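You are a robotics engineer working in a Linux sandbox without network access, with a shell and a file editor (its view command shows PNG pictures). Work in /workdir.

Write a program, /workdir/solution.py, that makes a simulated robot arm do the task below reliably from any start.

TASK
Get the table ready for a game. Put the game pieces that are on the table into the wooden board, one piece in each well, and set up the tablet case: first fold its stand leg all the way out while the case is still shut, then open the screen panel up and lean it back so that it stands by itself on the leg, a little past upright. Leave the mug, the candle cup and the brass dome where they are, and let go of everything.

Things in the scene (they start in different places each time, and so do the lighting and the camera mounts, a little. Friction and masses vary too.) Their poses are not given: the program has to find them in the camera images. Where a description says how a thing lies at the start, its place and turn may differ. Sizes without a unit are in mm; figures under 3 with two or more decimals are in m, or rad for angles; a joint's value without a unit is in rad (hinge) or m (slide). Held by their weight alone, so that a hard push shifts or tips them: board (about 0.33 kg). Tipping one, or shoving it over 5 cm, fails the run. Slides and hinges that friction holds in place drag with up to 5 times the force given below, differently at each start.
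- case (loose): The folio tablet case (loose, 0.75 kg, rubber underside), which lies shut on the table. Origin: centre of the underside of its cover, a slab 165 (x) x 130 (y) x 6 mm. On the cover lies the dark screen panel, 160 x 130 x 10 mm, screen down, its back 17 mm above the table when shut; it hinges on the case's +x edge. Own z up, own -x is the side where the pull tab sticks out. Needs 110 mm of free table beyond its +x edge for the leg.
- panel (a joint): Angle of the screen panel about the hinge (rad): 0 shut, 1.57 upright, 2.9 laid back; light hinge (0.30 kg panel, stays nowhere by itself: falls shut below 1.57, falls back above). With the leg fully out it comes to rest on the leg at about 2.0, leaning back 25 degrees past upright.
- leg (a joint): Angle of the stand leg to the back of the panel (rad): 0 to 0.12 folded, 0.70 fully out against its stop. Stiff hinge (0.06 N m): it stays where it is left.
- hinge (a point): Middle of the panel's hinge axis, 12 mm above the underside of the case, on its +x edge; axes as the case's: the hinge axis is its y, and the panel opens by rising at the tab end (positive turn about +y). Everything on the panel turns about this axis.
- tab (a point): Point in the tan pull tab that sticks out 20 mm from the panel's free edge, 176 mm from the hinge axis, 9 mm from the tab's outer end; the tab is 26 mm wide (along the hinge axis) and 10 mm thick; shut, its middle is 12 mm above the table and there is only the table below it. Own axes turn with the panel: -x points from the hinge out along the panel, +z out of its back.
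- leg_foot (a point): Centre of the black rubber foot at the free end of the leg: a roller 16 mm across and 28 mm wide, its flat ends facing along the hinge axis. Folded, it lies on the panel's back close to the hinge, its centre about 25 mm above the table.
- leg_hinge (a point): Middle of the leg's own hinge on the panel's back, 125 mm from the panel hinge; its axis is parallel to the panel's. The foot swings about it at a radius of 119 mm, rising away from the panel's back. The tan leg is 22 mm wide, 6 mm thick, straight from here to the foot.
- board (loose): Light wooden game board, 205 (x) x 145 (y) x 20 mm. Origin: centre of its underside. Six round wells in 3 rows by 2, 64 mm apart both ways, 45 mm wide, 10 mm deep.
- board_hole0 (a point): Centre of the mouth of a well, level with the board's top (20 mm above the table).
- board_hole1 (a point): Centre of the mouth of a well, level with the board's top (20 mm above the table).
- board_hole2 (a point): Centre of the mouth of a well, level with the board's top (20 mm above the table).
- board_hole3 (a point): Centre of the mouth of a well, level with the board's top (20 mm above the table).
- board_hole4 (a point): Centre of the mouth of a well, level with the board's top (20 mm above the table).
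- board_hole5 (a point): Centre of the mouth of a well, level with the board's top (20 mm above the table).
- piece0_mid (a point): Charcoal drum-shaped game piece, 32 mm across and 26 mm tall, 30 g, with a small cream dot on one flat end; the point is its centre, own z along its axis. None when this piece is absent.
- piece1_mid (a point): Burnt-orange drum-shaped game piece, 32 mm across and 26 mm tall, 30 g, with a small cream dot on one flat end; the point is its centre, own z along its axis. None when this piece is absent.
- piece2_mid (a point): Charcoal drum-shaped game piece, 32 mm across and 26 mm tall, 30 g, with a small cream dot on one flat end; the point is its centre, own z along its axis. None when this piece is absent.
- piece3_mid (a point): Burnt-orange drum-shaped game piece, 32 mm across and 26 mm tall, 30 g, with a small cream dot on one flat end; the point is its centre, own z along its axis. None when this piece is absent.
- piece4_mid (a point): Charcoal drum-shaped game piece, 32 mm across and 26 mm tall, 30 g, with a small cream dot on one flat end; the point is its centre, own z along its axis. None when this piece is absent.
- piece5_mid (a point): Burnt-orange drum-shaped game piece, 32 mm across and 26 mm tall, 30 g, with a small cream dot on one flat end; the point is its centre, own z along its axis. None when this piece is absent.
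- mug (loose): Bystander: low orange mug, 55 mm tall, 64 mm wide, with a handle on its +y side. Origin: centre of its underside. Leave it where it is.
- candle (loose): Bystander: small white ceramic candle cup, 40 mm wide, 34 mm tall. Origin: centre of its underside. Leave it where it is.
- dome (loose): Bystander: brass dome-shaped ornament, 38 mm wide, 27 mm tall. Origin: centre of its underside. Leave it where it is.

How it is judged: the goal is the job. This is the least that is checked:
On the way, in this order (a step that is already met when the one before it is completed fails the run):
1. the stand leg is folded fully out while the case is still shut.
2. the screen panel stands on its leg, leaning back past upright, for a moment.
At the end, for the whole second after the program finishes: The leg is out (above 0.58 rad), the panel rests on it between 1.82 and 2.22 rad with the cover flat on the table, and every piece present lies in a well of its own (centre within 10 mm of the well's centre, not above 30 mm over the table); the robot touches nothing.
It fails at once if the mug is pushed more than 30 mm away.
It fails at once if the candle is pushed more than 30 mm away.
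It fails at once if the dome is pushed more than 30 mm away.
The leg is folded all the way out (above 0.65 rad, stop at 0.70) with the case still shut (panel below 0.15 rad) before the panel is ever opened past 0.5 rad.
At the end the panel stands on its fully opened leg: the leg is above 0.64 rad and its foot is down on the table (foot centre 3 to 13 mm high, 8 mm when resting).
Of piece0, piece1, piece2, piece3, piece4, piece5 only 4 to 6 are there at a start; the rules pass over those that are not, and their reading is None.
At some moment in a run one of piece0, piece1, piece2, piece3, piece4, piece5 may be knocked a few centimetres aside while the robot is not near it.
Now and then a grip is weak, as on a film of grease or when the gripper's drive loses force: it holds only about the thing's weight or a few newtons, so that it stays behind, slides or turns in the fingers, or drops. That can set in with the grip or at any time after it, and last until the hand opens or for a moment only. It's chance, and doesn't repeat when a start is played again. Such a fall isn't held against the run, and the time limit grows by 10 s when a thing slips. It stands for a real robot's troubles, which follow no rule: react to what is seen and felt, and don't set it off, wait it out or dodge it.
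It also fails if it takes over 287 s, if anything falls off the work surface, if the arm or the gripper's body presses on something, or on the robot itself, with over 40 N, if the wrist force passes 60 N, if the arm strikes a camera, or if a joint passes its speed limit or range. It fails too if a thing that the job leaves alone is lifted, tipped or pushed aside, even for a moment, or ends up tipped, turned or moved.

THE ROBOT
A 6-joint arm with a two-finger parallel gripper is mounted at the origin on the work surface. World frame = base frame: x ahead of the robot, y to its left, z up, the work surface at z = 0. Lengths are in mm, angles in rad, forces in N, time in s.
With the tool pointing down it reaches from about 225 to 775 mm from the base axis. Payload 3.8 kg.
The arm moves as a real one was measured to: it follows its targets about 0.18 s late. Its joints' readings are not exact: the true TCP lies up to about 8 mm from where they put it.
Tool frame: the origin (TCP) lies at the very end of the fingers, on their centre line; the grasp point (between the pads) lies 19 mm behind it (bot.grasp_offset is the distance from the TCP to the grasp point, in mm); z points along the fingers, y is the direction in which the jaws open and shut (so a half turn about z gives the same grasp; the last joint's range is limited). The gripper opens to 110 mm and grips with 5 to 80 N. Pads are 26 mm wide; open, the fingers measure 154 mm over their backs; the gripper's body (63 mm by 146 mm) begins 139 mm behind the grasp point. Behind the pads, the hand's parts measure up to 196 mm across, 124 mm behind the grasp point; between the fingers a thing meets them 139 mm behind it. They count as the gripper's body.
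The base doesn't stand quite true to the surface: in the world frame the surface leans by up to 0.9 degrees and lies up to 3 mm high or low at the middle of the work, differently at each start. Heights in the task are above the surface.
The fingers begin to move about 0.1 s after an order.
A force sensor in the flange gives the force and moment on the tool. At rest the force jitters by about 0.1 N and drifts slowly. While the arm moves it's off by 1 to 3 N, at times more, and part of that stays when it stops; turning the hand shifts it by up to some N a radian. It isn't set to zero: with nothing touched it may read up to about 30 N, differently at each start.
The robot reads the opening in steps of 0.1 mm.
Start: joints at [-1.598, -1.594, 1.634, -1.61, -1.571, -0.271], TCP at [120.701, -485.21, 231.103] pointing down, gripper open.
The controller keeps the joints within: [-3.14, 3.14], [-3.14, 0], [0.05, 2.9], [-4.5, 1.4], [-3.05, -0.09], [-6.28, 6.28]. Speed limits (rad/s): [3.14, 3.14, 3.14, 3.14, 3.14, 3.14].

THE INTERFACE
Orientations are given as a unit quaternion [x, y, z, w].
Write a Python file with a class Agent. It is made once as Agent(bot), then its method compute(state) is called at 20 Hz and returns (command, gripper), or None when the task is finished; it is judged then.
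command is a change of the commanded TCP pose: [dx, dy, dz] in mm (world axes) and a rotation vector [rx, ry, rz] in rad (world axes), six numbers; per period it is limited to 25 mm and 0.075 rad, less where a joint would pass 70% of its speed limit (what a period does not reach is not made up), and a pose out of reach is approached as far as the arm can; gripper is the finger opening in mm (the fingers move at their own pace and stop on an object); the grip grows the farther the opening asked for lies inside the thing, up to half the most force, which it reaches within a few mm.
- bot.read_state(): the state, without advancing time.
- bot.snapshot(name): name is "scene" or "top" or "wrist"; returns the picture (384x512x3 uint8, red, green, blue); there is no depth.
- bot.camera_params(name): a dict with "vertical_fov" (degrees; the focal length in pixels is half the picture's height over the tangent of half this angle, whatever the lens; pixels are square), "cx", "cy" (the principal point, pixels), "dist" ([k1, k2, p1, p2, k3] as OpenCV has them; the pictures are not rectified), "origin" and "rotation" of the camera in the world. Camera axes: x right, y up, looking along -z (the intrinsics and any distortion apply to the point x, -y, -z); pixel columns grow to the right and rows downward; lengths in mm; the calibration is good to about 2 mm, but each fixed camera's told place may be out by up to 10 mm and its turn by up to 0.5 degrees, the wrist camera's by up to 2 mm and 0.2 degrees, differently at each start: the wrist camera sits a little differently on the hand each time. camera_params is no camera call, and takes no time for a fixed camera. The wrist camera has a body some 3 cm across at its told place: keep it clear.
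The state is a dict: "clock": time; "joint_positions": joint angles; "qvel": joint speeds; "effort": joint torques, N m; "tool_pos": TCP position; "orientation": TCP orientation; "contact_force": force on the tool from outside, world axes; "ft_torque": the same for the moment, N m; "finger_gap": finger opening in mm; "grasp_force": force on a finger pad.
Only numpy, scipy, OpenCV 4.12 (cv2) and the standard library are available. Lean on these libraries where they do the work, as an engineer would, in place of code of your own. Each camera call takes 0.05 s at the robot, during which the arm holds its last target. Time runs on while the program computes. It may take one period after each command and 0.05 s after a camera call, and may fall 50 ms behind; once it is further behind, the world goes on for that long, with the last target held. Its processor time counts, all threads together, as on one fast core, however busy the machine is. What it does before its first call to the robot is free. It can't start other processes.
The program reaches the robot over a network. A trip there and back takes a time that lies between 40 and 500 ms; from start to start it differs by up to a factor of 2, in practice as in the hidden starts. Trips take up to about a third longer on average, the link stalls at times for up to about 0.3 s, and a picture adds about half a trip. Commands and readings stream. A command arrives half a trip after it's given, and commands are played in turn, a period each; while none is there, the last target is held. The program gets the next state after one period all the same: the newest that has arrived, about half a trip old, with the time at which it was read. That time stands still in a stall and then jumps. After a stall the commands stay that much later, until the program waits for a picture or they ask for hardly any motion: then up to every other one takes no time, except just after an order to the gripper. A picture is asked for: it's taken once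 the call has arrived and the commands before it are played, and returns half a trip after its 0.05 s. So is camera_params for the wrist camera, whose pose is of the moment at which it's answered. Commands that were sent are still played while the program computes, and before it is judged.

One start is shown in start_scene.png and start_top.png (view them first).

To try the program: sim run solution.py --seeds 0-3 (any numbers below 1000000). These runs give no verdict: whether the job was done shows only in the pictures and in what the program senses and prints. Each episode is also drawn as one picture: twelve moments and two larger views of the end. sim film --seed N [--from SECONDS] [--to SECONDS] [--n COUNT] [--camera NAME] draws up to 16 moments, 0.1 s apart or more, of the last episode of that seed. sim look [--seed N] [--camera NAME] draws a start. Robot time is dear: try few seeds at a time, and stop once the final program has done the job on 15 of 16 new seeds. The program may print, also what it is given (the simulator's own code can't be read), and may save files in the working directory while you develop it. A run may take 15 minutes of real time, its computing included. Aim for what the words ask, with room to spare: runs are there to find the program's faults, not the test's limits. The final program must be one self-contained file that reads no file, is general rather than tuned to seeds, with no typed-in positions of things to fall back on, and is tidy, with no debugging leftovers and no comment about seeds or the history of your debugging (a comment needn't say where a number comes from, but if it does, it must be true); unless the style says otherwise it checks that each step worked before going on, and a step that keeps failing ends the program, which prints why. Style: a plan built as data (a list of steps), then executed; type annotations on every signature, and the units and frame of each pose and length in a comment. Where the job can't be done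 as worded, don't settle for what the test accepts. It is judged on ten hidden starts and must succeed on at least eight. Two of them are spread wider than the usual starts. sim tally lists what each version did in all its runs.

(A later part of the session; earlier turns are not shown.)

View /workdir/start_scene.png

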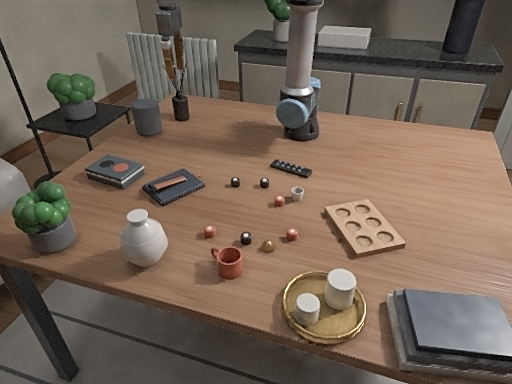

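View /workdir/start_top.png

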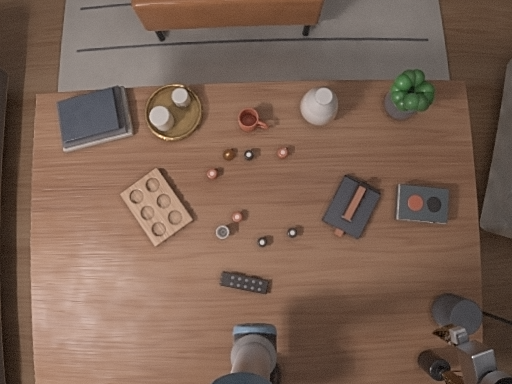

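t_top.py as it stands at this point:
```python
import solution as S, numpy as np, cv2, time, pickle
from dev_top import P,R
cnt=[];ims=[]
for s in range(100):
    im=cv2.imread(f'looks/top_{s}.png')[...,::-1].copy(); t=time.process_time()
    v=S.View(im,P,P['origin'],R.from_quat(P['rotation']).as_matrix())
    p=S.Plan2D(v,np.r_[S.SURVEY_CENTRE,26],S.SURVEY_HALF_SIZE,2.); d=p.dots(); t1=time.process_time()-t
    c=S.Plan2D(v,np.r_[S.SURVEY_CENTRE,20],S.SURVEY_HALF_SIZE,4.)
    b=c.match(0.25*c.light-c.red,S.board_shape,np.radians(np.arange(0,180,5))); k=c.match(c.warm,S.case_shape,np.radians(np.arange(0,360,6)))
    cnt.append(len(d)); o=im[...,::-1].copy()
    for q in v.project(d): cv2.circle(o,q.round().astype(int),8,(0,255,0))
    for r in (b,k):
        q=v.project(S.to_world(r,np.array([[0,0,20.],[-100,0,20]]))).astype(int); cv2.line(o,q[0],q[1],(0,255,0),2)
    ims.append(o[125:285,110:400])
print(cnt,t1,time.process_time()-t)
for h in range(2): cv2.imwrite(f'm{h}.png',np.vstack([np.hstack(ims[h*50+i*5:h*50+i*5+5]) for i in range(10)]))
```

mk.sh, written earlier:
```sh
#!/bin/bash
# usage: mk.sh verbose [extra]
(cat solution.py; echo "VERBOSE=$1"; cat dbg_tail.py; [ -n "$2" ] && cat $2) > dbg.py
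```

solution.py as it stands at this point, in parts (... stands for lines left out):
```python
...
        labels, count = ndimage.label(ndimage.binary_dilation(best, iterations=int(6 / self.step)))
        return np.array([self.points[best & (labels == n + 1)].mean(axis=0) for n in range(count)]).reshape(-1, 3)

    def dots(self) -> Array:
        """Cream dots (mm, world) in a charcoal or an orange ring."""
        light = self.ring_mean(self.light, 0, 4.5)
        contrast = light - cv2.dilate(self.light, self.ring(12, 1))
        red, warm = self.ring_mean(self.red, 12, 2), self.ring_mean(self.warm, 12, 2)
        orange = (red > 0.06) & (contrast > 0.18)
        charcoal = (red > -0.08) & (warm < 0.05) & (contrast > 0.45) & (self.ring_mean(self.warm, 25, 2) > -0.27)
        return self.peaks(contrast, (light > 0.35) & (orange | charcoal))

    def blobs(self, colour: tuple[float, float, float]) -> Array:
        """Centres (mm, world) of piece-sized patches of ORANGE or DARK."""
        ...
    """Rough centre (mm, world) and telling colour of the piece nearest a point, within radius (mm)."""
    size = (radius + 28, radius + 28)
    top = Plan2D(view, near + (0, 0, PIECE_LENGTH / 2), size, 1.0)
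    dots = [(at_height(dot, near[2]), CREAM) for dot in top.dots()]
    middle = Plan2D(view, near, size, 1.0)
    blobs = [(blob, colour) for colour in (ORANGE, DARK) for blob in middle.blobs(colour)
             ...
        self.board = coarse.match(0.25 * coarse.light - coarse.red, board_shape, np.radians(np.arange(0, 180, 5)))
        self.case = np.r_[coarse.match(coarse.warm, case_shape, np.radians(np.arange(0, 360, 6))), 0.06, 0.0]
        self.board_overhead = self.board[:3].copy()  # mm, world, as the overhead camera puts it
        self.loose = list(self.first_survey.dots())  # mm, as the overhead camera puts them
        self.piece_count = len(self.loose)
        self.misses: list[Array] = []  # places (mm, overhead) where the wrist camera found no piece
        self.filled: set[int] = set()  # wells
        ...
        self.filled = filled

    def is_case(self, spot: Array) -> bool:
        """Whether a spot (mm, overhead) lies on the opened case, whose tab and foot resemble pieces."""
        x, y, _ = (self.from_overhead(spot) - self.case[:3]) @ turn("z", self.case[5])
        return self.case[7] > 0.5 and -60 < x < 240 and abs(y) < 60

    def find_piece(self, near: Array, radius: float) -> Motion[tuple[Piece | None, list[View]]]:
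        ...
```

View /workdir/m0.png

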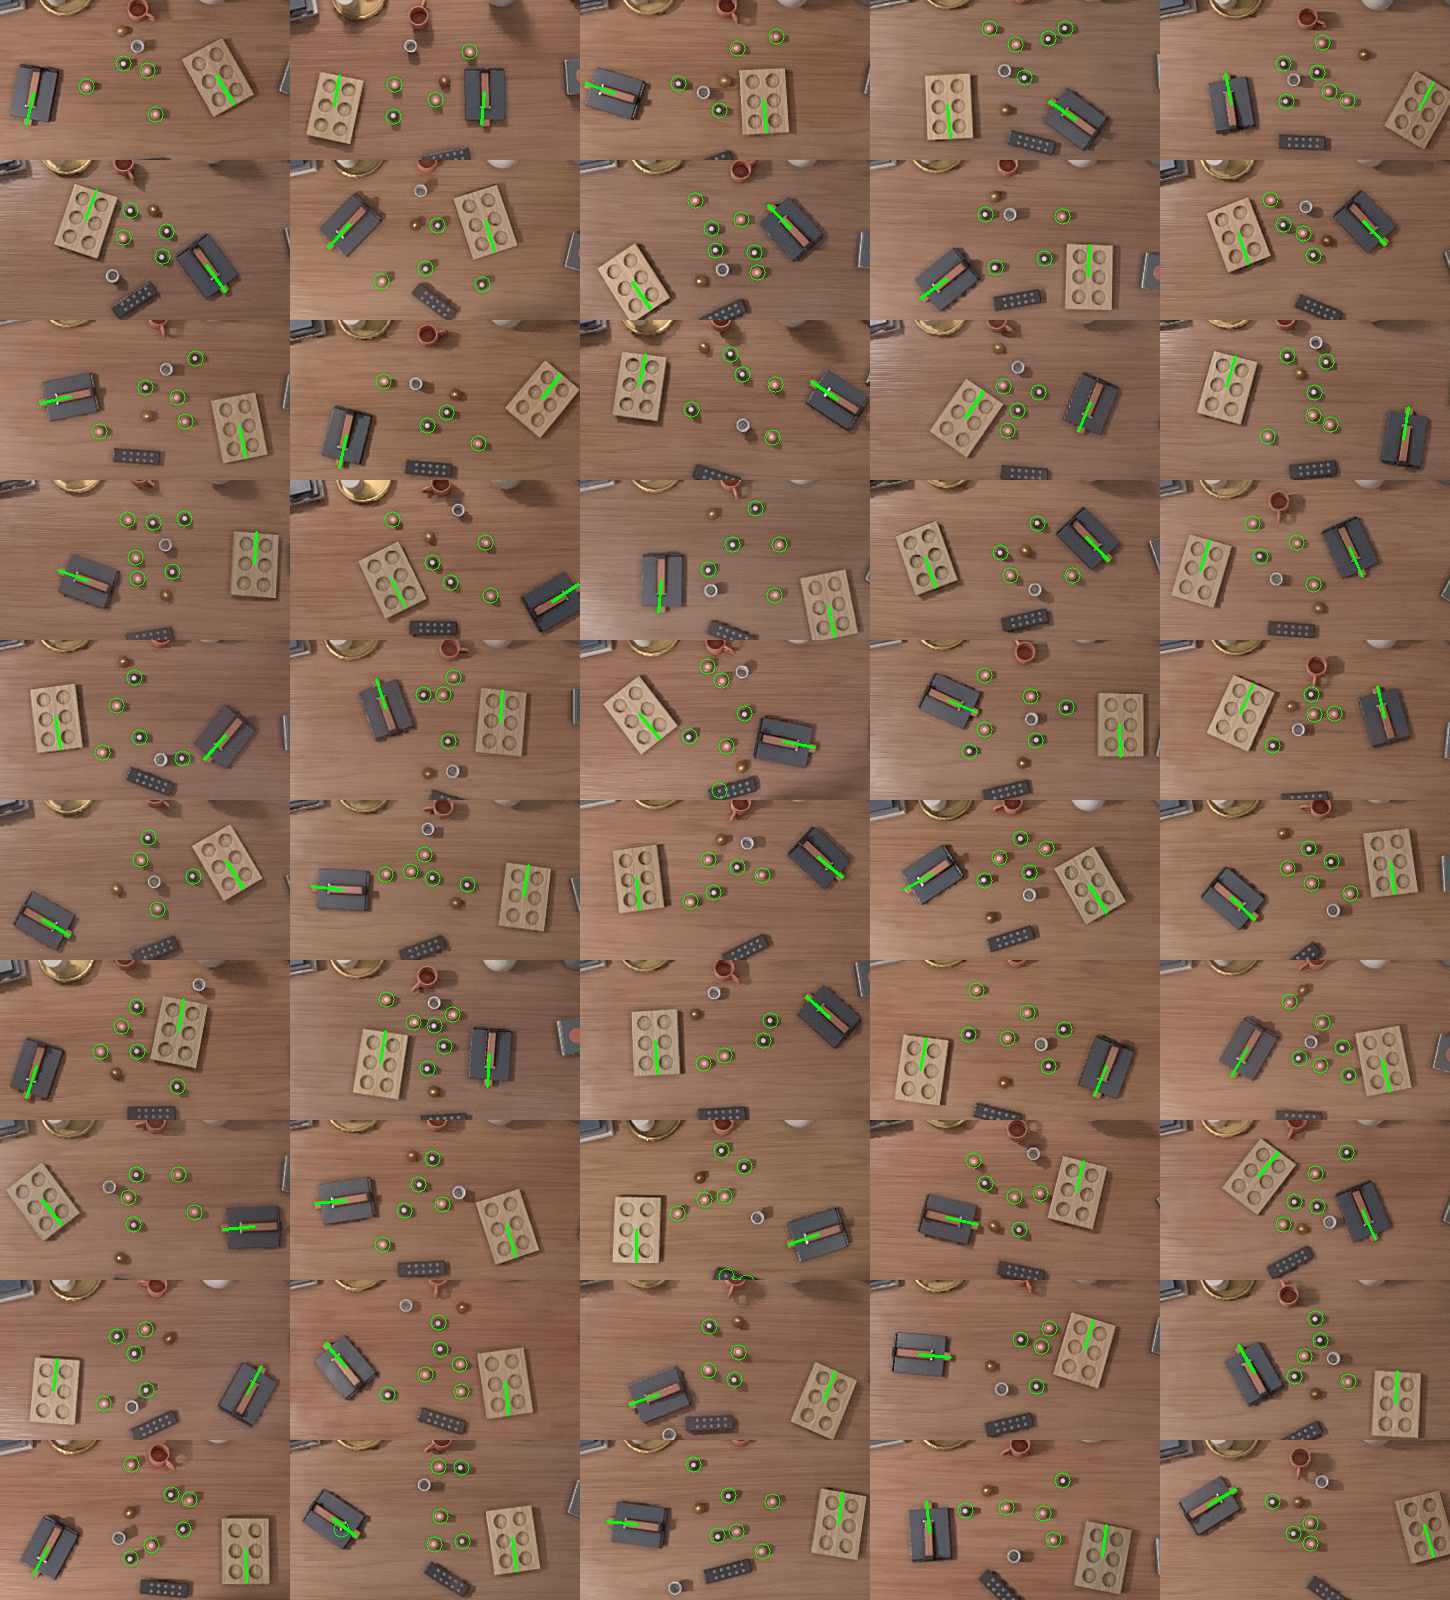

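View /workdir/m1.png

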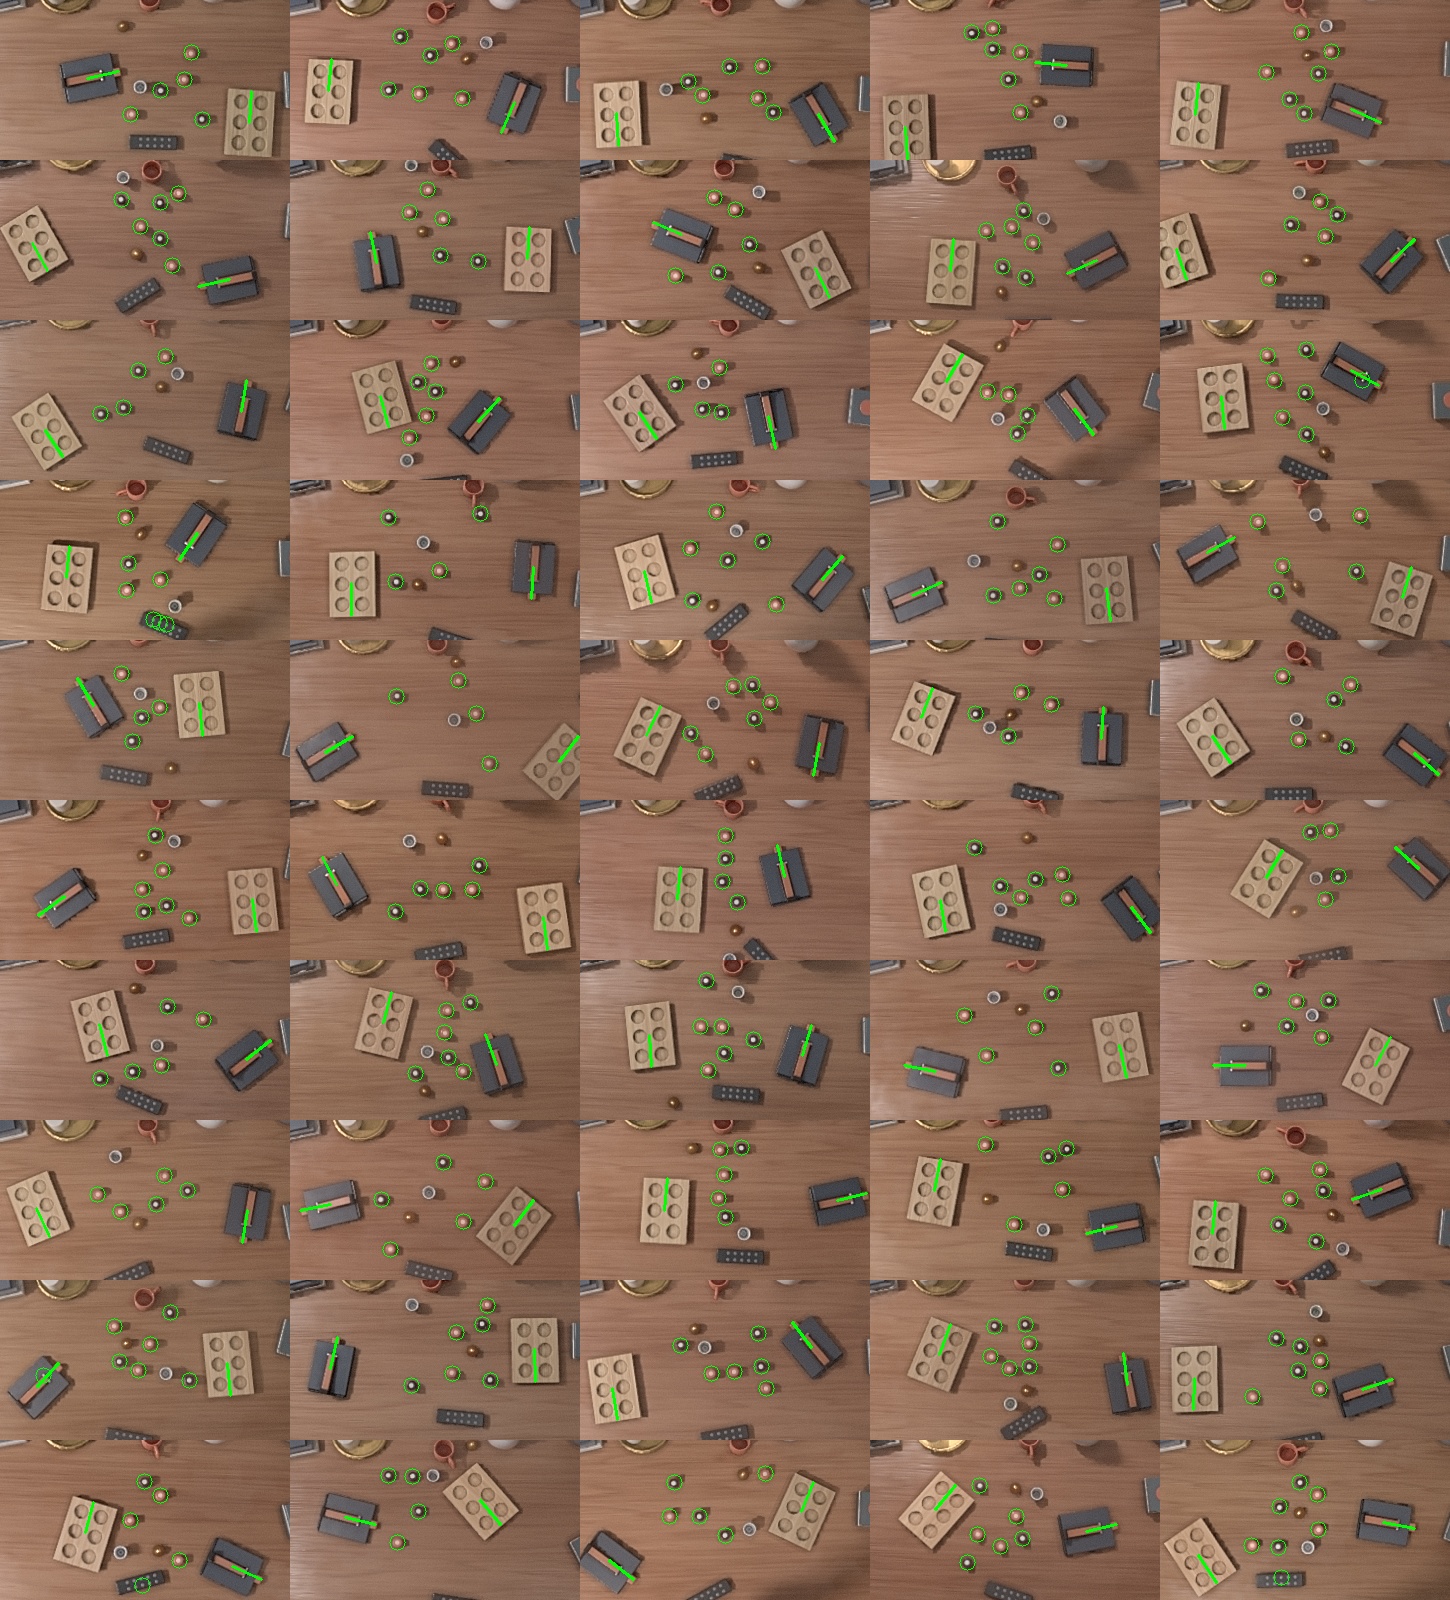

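```bash
cd /workdir; python3 - <<'E'
s=open('solution.py').read()
s=s.replace('''    def dots(self) -> Array:
        """Cream dots (mm, world) in a charcoal or an orange ring."""''','''    def dots(self, least_light: float = 0.35) -> Array:
        """Cream dots (mm, world) in a charcoal or an orange ring; least_light keeps out grey buttons."""''')
s=s.replace('''(contrast > 0.45) & (self.ring_mean(self.warm, 25, 2) > -0.27)
        return self.peaks(contrast, (light > 0.35) & (orange | charcoal))''','''(contrast > 0.45)
        stands_out = light + np.minimum(self.ring_mean(self.warm, 25, 2), 0) > least_light
        return self.peaks(contrast, stands_out & (orange | charcoal))''')
s=s.replace("for dot in top.dots()]","for dot in top.dots(least_light=0.05)]")
s=s.replace('''        self.loose = list(self.first_survey.dots())  # mm, as the overhead camera puts them
''','''        self.loose = [dot for dot in self.first_survey.dots() if not self.is_case(dot)]  # mm, overhead
''')
s=s.replace('''lies on the opened case, whose tab and foot resemble pieces."""''','''lies on the case, whose pin, tab and foot can resemble pieces."""''')
s=s.replace("return self.case[7] > 0.5 and -60 < x < 240 and abs(y) < 60","return -70 < x < (240 if self.panel_stands() else 70) and abs(y) < 50")
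open('solution.py','w').write(s)
E
python3 t_top.py; ./mk.sh 1; time sim run dbg.py --seeds 5
```

```text
[4, 4, 4, 5, 6, 4, 4, 6, 4, 4, 5, 4, 5, 4, 6, 6, 5, 5, 4, 4, 5, 4, 5, 6, 4, 4, 5, 5, 5, 5, 6, 6, 4, 6, 6, 5, 5, 5, 5, 5, 5, 6, 4, 4, 5, 6, 5, 6, 5, 4, 5, 6, 6, 6, 6, 6, 5, 5, 6, 5, 4, 5, 4, 4, 6, 4, 4, 6, 6, 5, 4, 4, 6, 4, 5, 6, 5, 4, 6, 4, 5, 6, 6, 5, 5, 5, 5, 5, 5, 6, 6, 6, 6, 6, 6, 4, 4, 5, 6, 6] 0.417242372000004 1.332970151000012
seed 5: ran (142.05 s, 2.13 s of it while the program computed)
  peaks (forces smoothed over 0.04 s; joint_speed as a share of its limit): {'wrist_N': 5.77, 'joint_speed': 0.41}
  printed:
       fit board_parts [602.22  179.083  -1.828  -0.009  -0.005   2.814] 0.99 [ 1.233 -2.167 -0.     0.002  0.002 -0.003 -0.015]
    [ 16.4 s] measure the board: done
       fit dot_parts [544.467  61.297   9.758   6.972] 1.0 
       fit dot_parts [673.079 188.677  21.288   6.945] 1.0 
       fit board_parts [602.302 179.135  -1.815  -0.009  -0.005   2.814] 1.0 
       seat 0 [-0.1 -0.1  0.2] None
    [ 33.6 s] place piece 1: done
       fit dot_parts [631.542  36.765   9.087   7.258] 1.0 
       fit dot_parts [551.812 229.97   22.153   7.252] 1.0 
       fit board_parts [602.081 179.223  -1.323  -0.009  -0.005   2.815] 0.99 
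       seat 4 [ 0.1  0.  -0.1] None
    [ 50.9 s] place piece 2: done
       fit dot_parts [ 579.491 -114.266    7.721    7.083] 1.0 
       fit dot_parts [612.206 209.465  22.215   7.056] 1.0 
       fit board_parts [602.262 179.133  -1.677  -0.009  -0.005   2.815] 0.99 
       seat 2 [-0.3  0.1  0.6] None
    [ 69.6 s] place piece 3: done
       fit dot_parts [481.436 -60.023   8.093   7.282] 1.0 
       fit dot_parts [652.601 128.485  21.076   7.235] 1.0 
       fit board_parts [602.146 179.13   -1.827  -0.009  -0.005   2.815] 1.0 
       seat 1 [0.1 0.3 0.5] None
    [ 88.2 s] place piece 4: done
    [ 92.9 s] check the pieces: done
       fit case_parts [ 450.658 -204.566   -7.488    0.008   -0.018    0.613    0.077   -0.   ] 0.87 
    [ 99.8 s] measure the case: done
       fit case_parts [ 446.755 -206.685   -7.594    0.008   -0.018    0.617    0.705   -0.   ] 0.88 
       fit case_parts [ 446.753 -206.701   -7.533    0.008   -0.018    0.617    0.696   -0.   ] 0.89 
       fit case_parts [ 446.754 -206.702   -7.532    0.008   -0.018    0.617    0.695   -0.   ] 0.89 
       fit case_parts [ 446.758 -206.686   -7.569    0.008   -0.018    0.617    0.702   -0.   ] 0.88 
    [113.3 s] fold the leg out: done
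       fit case_parts [ 446.674 -205.799   -7.722    0.008   -0.018    0.617    0.77    -0.   ] 0.94 
       fit case_parts [ 445.39  -206.76    -7.73     0.008   -0.018    0.62     0.718    2.031] 0.74 
       fit case_parts [ 447.275 -204.646  -14.77     0.008   -0.018    0.62     0.7     -0.   ] 0.57 
    [136.9 s] stand the panel up: done
    [140.2 s] check the pieces again: done
    [140.2 s] count the pieces: done
    data/run_604_184.pkl
seed 5 drawn, picture: /workdir/pics/film_3_5.png
1 run

real	1m42.433s
user	0m0.040s
sys	0m0.004s
```

View /workdir/pics/film_3_5.png

```bash
cd /workdir; cat > an.py <<'E'
import pickle,sys,numpy as np,cv2,solution as S
from functools import partial
np.set_printoptions(precision=2,suppress=True,linewidth=170)
def load(f): return pickle.load(open(f,'rb'))
def trace(log,t0,t1,k=4):
    f0=None
    for st,p,y,o in [l for l in log if t0<=l[0]['clock']<=t1][::k]:
        if f0 is None: f0=st['contact_force']
        print('%.2f'%st['clock'],st['tool_pos'],'F',st['contact_force']-f0,'ord %.1f gap %.1f gf %.1f'%(o,st['finger_gap'],st['grasp_force']))
def draw(fit,sc=1.5):
    name,args,guess,spread,views,he,reaches,cal,val,he2,q=fit
    model=getattr(S,name) if name!='drum' else partial(S.drum_parts,*args); out=[]
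    for v in views:
        v=S.View(**v).corrected(he2); im=v.image[...,::-1].copy(); im[v.clear()==0]//=2; im=cv2.resize(im,None,fx=sc,fy=sc,interpolation=cv2.INTER_CUBIC)
        for p in model(val): cv2.polylines(im,[cv2.convexHull((((v.project(p.corners)+.5)*sc-.5)*16).round().astype('i4'))],True,(0,255,0),1,cv2.LINE_AA,4)
        out.append(im)
    return out
def grid(ims,n,f='m.png'):
    ims=ims+[ims[0]*0]*(-len(ims)%n); cv2.imwrite(f,np.vstack([np.hstack(ims[i:i+n]) for i in range(0,len(ims),n)]))
E
python3 -c "
from an import *
log,fits,views=load('data/run_604_184.pkl')
trace(log,100,110); print(); trace(log,119,134)
c=[f for f in fits if f[0]=='case_parts']
grid(draw(c[4])[:2]+draw(c[5])+draw(c[6]),2)
"
```

View /workdir/m.png

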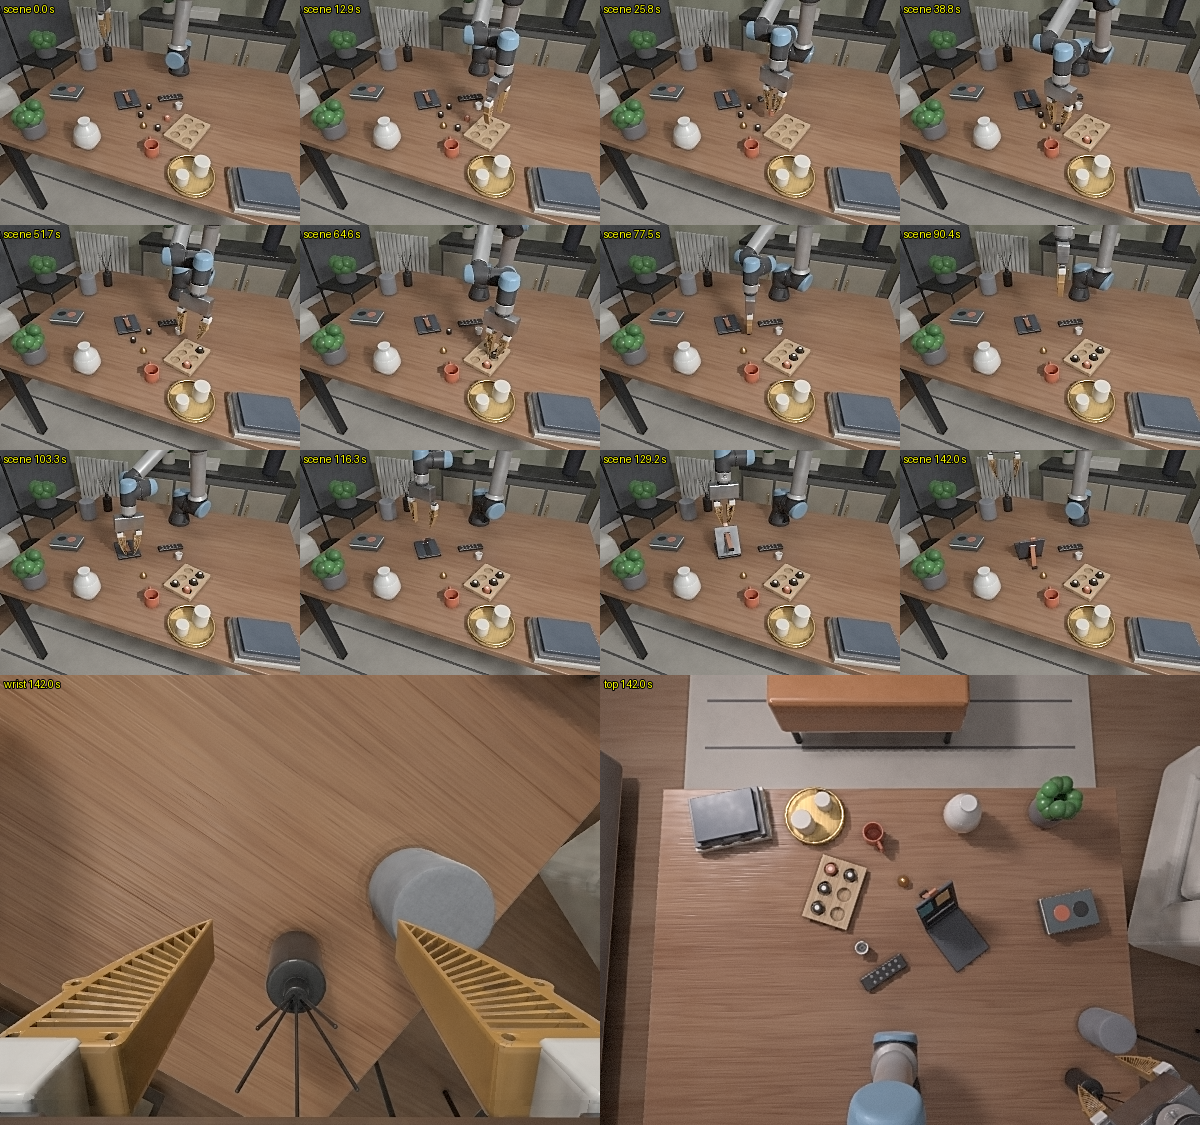

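```text
100.00 [ 498.3  -122.6    77.95] F [0. 0. 0.] ord 42.0 gap 110.0 gf 0.0
100.17 [ 499.29 -125.16   77.99] F [-1.04 -0.11  0.22] ord 42.0 gap 95.8 gf 0.0
100.40 [ 507.61 -147.28   78.06] F [-0.64 -0.48  1.08] ord 42.0 gap 43.2 gf 0.0
100.60 [ 512.15 -159.52   70.48] F [-0.71 -0.53  1.05] ord 42.0 gap 42.0 gf 0.0
100.79 [ 512.51 -161.06   49.47] F [-1.2  -1.57 -0.84] ord 42.0 gap 42.0 gf 0.0
101.00 [ 512.53 -161.22   41.01] F [-0.95 -0.88  0.17] ord 42.0 gap 42.0 gf 0.0
101.20 [ 512.6  -161.3    40.11] F [-1.2  -0.38 -0.21] ord 42.0 gap 42.0 gf 0.0
101.29 [ 512.59 -161.28   40.03] F [-0.86 -0.33 -0.1 ] ord 42.0 gap 42.0 gf 0.0
101.59 [ 512.56 -161.27   38.31] F [-1.25 -0.86  0.65] ord 42.0 gap 42.0 gf 0.0
101.80 [ 512.63 -161.3    36.62] F [-1.53 -0.44  0.85] ord 42.0 gap 42.0 gf 0.0
101.99 [ 512.64 -161.3    34.9 ] F [-1.09 -0.35  0.19] ord 42.0 gap 42.0 gf 0.0
102.20 [ 512.64 -161.32   33.16] F [-0.97 -1.15  0.31] ord 42.0 gap 42.0 gf 0.0
102.38 [ 512.59 -161.3    31.49] F [-1.62 -0.24 -0.15] ord 42.0 gap 42.0 gf 0.0
102.60 [ 512.62 -161.3    29.64] F [-1.18  0.37  0.36] ord 42.0 gap 42.0 gf 0.0
102.78 [ 512.61 -161.28   28.06] F [-0.74 -0.18  0.18] ord 42.0 gap 42.0 gf 0.0
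102.98 [ 512.62 -161.3    26.3 ] F [-1.59 -0.58  0.32] ord 42.0 gap 42.0 gf 0.0
103.17 [ 512.63 -161.33   24.7 ] F [-1.82 -0.27  0.54] ord 42.0 gap 42.0 gf 0.0
103.39 [ 512.59 -161.28   22.71] F [-1.1  -0.26  0.69] ord 42.0 gap 42.0 gf 0.0
103.60 [ 512.62 -161.33   21.09] F [-1.42  0.48  0.89] ord 42.0 gap 42.0 gf 0.0
103.80 [ 512.61 -161.29   19.33] F [-1.89  0.41 -0.32] ord 42.0 gap 42.0 gf 0.0
104.00 [ 512.61 -161.26   17.59] F [-1.28 -0.87 -0.02] ord 42.0 gap 42.0 gf 0.0
104.19 [ 512.58 -161.29   16.29] F [-1.57  0.16  0.46] ord 25.0 gap 42.0 gf 0.0
104.38 [ 512.62 -161.3    16.03] F [-1.61 -0.06  0.34] ord 25.0 gap 42.0 gf 0.0
104.60 [ 512.71 -161.41   16.07] F [-0.53 -0.89 -0.2 ] ord 25.0 gap 25.8 gf 15.1
104.78 [ 512.71 -161.44   16.06] F [-0.58 -1.12 -0.36] ord 25.0 gap 25.5 gf 23.6
104.99 [ 512.72 -161.43   16.05] F [-0.24 -0.86  0.12] ord 25.0 gap 25.5 gf 23.6
105.20 [ 512.71 -161.45   16.05] F [-0.41 -0.9  -0.41] ord 24.9 gap 25.5 gf 23.6
105.40 [ 512.72 -161.46   16.07] F [-0.39 -1.11 -0.21] ord 24.9 gap 25.5 gf 24.9
105.60 [ 512.7  -161.4    16.04] F [-0.63 -0.91 -0.2 ] ord 24.9 gap 25.5 gf 24.9
105.80 [ 512.71 -161.43   16.04] F [-0.7  -0.76 -0.11] ord 24.9 gap 25.5 gf 24.9
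105.99 [ 512.69 -161.42   16.04] F [-0.49 -0.85 -0.28] ord 24.9 gap 25.5 gf 24.9
106.19 [ 512.58 -161.37   16.34] F [-0.39 -0.85 -1.06] ord 24.9 gap 25.5 gf 24.9
106.40 [ 512.12 -161.65   20.46] F [ 0.3  -1.28 -3.55] ord 24.9 gap 25.5 gf 24.9
106.59 [ 510.83 -162.52   28.53] F [-1.15 -1.08 -4.57] ord 24.9 gap 25.5 gf 24.9
106.80 [ 508.76 -164.06   38.88] F [-0.02 -1.29 -4.95] ord 24.9 gap 25.5 gf 24.9
107.00 [ 506.05 -166.1    48.77] F [ 1.07 -0.55 -4.69] ord 24.9 gap 25.5 gf 24.9
107.18 [ 502.87 -168.38   57.52] F [ 0.38 -0.84 -4.07] ord 24.9 gap 25.5 gf 24.9
107.40 [ 498.42 -171.63   67.43] F [ 0.24 -0.01 -4.69] ord 24.9 gap 25.5 gf 24.9
107.59 [ 493.86 -174.89   75.69] F [ 0.33 -0.54 -4.82] ord 24.9 gap 25.5 gf 24.9
107.80 [ 489.53 -178.08   82.48] F [ 0.63 -0.18 -5.  ] ord 24.9 gap 25.5 gf 24.9
107.98 [ 487.55 -179.21   84.75] F [-0.52 -0.08 -5.87] ord 24.9 gap 25.5 gf 24.9
108.20 [ 487.23 -179.43   85.24] F [ 0.27  0.28 -6.47] ord 42.0 gap 25.5 gf 24.9
108.38 [ 487.24 -179.45   85.3 ] F [ 0.14  0.67 -6.73] ord 42.0 gap 25.5 gf 24.9
108.59 [ 487.36 -179.75   85.66] F [-1.01  0.01 -0.97] ord 42.0 gap 41.0 gf 0.0
108.60 [ 487.38 -179.72   85.66] F [-1.32 -0.02 -1.03] ord 42.0 gap 41.1 gf 0.0
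109.00 [ 487.3  -179.65   85.98] F [-1.44 -0.22 -0.65] ord 42.0 gap 42.0 gf 0.0
109.20 [ 487.33 -179.72   94.42] F [-0.83 -0.18 -0.42] ord 110.0 gap 42.0 gf 0.0
109.39 [ 487.43 -179.79  108.12] F [-1.57 -0.16 -0.98] ord 110.0 gap 42.0 gf 0.0
109.59 [ 488.31 -180.    119.8 ] F [-2.35 -0.02  0.11] ord 110.0 gap 45.0 gf 0.0
109.79 [ 506.51 -184.85  122.86] F [-1.64  0.28  0.22] ord 110.0 gap 105.3 gf 0.0
109.99 [ 534.01 -192.11  123.61] F [ 1.21 -0.14 -0.29] ord 110.0 gap 110.0 gf 0.0

119.00 [ 366.26 -264.2    42.17] F [0. 0. 0.] ord 110.0 gap 110.0 gf 0.0
119.18 [ 366.3  -264.25   40.87] F [-1.1  -0.58 -0.19] ord 40.0 gap 110.0 gf 0.0
119.74 [ 366.31 -264.27   40.67] F [-0.74 -0.85 -0.18] ord 40.0 gap 110.0 gf 0.0
119.96 [ 366.28 -264.26   40.66] F [-1.1  -0.48 -0.14] ord 40.0 gap 54.8 gf 0.0
120.12 [ 366.3  -264.24   40.64] F [-0.61 -0.36 -0.13] ord 40.0 gap 40.4 gf 0.0
120.35 [ 366.32 -264.29   40.47] F [-1.2  -0.76 -0.35] ord 40.0 gap 40.1 gf 0.0
120.55 [ 366.33 -263.94   33.77] F [-0.74 -1.13  0.28] ord 40.0 gap 40.1 gf 0.0
120.76 [ 366.31 -263.31   22.29] F [-0.31 -0.45 -0.19] ord 40.0 gap 40.1 gf 0.0
120.95 [ 366.26 -262.93   16.5 ] F [-1.14 -0.89 -0.11] ord 40.0 gap 40.1 gf 0.0
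121.15 [ 366.29 -262.91   15.57] F [-0.5  -1.07  0.33] ord 40.0 gap 40.1 gf 0.0
121.36 [ 366.31 -262.92   15.3 ] F [-0.14 -1.07  0.17] ord 40.0 gap 40.1 gf 0.0
121.55 [ 366.28 -262.87   13.03] F [-0.91 -0.55  0.44] ord 40.0 gap 40.1 gf 0.0
121.74 [ 366.3  -262.92   11.63] F [-1.59 -1.18 -0.56] ord 40.0 gap 40.1 gf 0.0
121.95 [ 366.29 -262.93    9.47] F [ 0.19 -1.33  0.3 ] ord 40.0 gap 40.1 gf 0.0
122.16 [ 366.3  -262.92    7.65] F [-0.51 -0.62 -0.01] ord 40.0 gap 40.1 gf 0.0
122.36 [ 366.3  -262.9     5.67] F [-0.33 -0.63  0.11] ord 40.0 gap 40.1 gf 0.0
122.56 [ 366.3  -262.94    3.8 ] F [ 0.07 -0.95 -0.27] ord 40.0 gap 40.1 gf 0.0
122.75 [ 366.29 -262.93    1.95] F [-0.52 -0.48 -0.4 ] ord 40.0 gap 40.1 gf 0.0
122.92 [ 366.29 -262.92    0.31] F [-0.71 -1.94 -0.04] ord 40.0 gap 40.1 gf 0.0
123.16 [ 366.28 -262.9    -1.91] F [-0.65  0.07  0.28] ord 40.0 gap 40.1 gf 0.0
123.35 [ 366.29 -262.89   -3.2 ] F [-0.58 -0.98 -0.07] ord 23.0 gap 40.1 gf 0.0
123.53 [ 366.27 -262.89   -3.52] F [-0.72 -0.74 -0.13] ord 23.0 gap 40.1 gf 0.0
123.76 [ 366.32 -262.93   -3.51] F [-0.74 -0.66  0.1 ] ord 23.0 gap 24.0 gf 9.0
123.92 [ 366.28 -262.91   -3.53] F [-0.78 -0.86  0.29] ord 23.0 gap 23.6 gf 23.6
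124.16 [ 366.28 -262.9    -3.55] F [-0.88 -0.81  0.24] ord 23.0 gap 23.6 gf 23.6
124.35 [ 366.3  -262.9    -3.54] F [-0.7  -0.69  0.42] ord 23.0 gap 23.6 gf 23.6
124.54 [ 366.28 -262.94   -3.53] F [-0.59 -0.67  0.41] ord 23.0 gap 23.6 gf 23.7
124.75 [ 366.28 -262.91   -3.55] F [-0.77 -0.88  0.3 ] ord 23.0 gap 23.6 gf 23.7
124.95 [ 366.28 -262.88   -3.58] F [-0.72 -0.45  0.23] ord 23.0 gap 23.6 gf 23.7
125.15 [ 366.29 -262.92   -3.53] F [-0.43 -0.61  0.27] ord 23.0 gap 23.6 gf 23.7
125.36 [ 366.3  -262.9    -3.45] F [ 0.3  -1.01 -1.79] ord 23.0 gap 23.6 gf 23.7
125.56 [ 366.23 -262.9    -2.36] F [-0.21 -1.59 -2.71] ord 23.0 gap 23.6 gf 23.7
125.76 [ 366.24 -262.89    0.25] F [ 0.33 -1.48 -2.38] ord 23.0 gap 23.6 gf 23.7
125.94 [ 366.36 -262.86    4.02] F [ 1.34 -1.65 -3.27] ord 23.0 gap 23.6 gf 23.7
126.14 [ 366.57 -262.79    8.8 ] F [ 0.84 -0.8  -3.37] ord 23.0 gap 23.6 gf 23.7
126.35 [ 367.02 -262.49   15.8 ] F [ 0.69 -0.31 -2.97] ord 23.0 gap 23.6 gf 23.7
126.56 [ 367.93 -261.93   24.61] F [ 1.3  -1.14 -3.27] ord 23.0 gap 23.6 gf 23.8
126.76 [ 369.41 -261.     34.59] F [ 0.78 -0.69 -4.33] ord 23.0 gap 23.6 gf 23.8
126.95 [ 371.5  -259.56   45.09] F [ 0.34 -0.5  -2.74] ord 23.0 gap 23.6 gf 23.9
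127.15 [ 374.31 -257.73   56.18] F [ 0.65 -1.45 -3.9 ] ord 23.0 gap 23.6 gf 24.0
127.35 [ 377.71 -255.41   67.07] F [-0.02 -0.21 -2.97] ord 23.0 gap 23.6 gf 24.1
127.53 [ 381.14 -253.06   76.31] F [ 0.62 -1.33 -3.67] ord 23.0 gap 23.6 gf 24.3
127.55 [ 381.68 -252.73   77.66] F [ 0.12 -1.34 -3.57] ord 23.0 gap 23.6 gf 24.4
127.96 [ 388.79 -247.72   93.25] F [ 0.66 -0.87 -4.47] ord 23.0 gap 23.6 gf 24.6
128.16 [ 392.91 -244.9   100.77] F [ 0.12 -1.23 -3.85] ord 23.0 gap 23.6 gf 24.7
128.36 [ 398.58 -241.04  109.82] F [-0.8 -1.9 -3.4] ord 23.0 gap 23.6 gf 24.8
128.54 [ 404.24 -237.13  117.89] F [ 0.53 -1.99 -3.87] ord 23.0 gap 23.6 gf 24.8
128.76 [ 411.46 -232.1   126.88] F [ 0.58 -1.69 -4.19] ord 23.0 gap 23.6 gf 24.8
128.96 [ 418.57 -227.18  134.61] F [-0.21 -1.72 -5.15] ord 23.0 gap 23.6 gf 24.7
129.15 [ 425.75 -222.13  141.46] F [ 0.19 -2.78 -5.12] ord 23.0 gap 23.6 gf 24.7
129.36 [ 433.94 -216.39  148.26] F [-0.31 -2.18 -4.14] ord 23.0 gap 23.6 gf 24.6
129.55 [ 441.76 -210.85  153.89] F [-0.54 -2.04 -4.48] ord 23.0 gap 23.6 gf 24.5
129.76 [ 450.61 -204.69  159.3 ] F [-0.22 -2.39 -4.29] ord 23.0 gap 23.6 gf 24.4
129.96 [ 459.36 -198.48  163.8 ] F [-0.89 -2.2  -4.4 ] ord 23.0 gap 23.6 gf 24.3
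130.15 [ 467.96 -192.43  167.42] F [-0.15 -1.57 -4.29] ord 23.0 gap 23.6 gf 24.2
130.36 [ 477.39 -185.55  170.45] F [-0.34 -1.18 -6.05] ord 23.0 gap 23.6 gf 24.0
130.53 [ 485.48 -179.72  172.43] F [-1.71 -1.44 -6.1 ] ord 23.0 gap 23.6 gf 23.9
130.74 [ 495.21 -172.81  174.08] F [-1.25 -1.75 -5.55] ord 23.0 gap 23.6 gf 23.8
130.96 [ 505.4  -165.55  174.92] F [-1.53 -1.11 -6.12] ord 23.0 gap 23.6 gf 23.7
131.13 [ 513.71 -159.69  174.94] F [-0.73 -1.77 -5.71] ord 23.0 gap 23.6 gf 23.6
131.35 [ 523.99 -152.45  174.32] F [-1.87 -1.03 -3.21] ord 23.0 gap 23.6 gf 23.6
131.56 [ 533.55 -145.6   172.94] F [-1.35 -0.56 -2.69] ord 23.0 gap 23.6 gf 23.7
131.75 [ 541.35 -140.04  171.16] F [-2.11 -0.45 -1.86] ord 23.0 gap 23.6 gf 23.7
131.96 [ 548.46 -134.99  169.05] F [-2.52 -0.83 -1.52] ord 23.0 gap 23.6 gf 23.8
132.15 [ 553.74 -131.2   167.17] F [-1.7  -0.97 -0.74] ord 23.0 gap 23.6 gf 23.9
132.33 [ 557.74 -128.42  165.65] F [-2.21  0.7  -1.46] ord 23.0 gap 23.6 gf 23.9
132.55 [ 561.08 -126.01  164.15] F [-1.3  -0.88 -0.76] ord 23.0 gap 23.6 gf 24.0
132.74 [ 562.82 -124.73  163.3 ] F [-2.21  0.36 -0.44] ord 23.0 gap 23.6 gf 24.0
132.95 [ 563.59 -124.19  162.97] F [-1.95 -0.42 -0.21] ord 40.0 gap 23.6 gf 24.0
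133.15 [ 563.68 -124.1   162.93] F [-2.06 -0.56 -0.27] ord 40.0 gap 23.6 gf 24.0
133.34 [ 563.92 -124.19  163.07] F [-1.36 -1.22  0.31] ord 40.0 gap 39.2 gf 0.0
133.56 [ 563.9  -124.25  163.07] F [-1.5  -1.02  0.47] ord 40.0 gap 40.1 gf 0.0
133.64 [ 563.83 -124.24  163.52] F [-1.12 -0.59 -0.06] ord 40.0 gap 40.1 gf 0.0
133.96 [ 564.   -124.31  175.87] F [-0.97 -0.89 -0.09] ord 40.0 gap 40.1 gf 0.0
```

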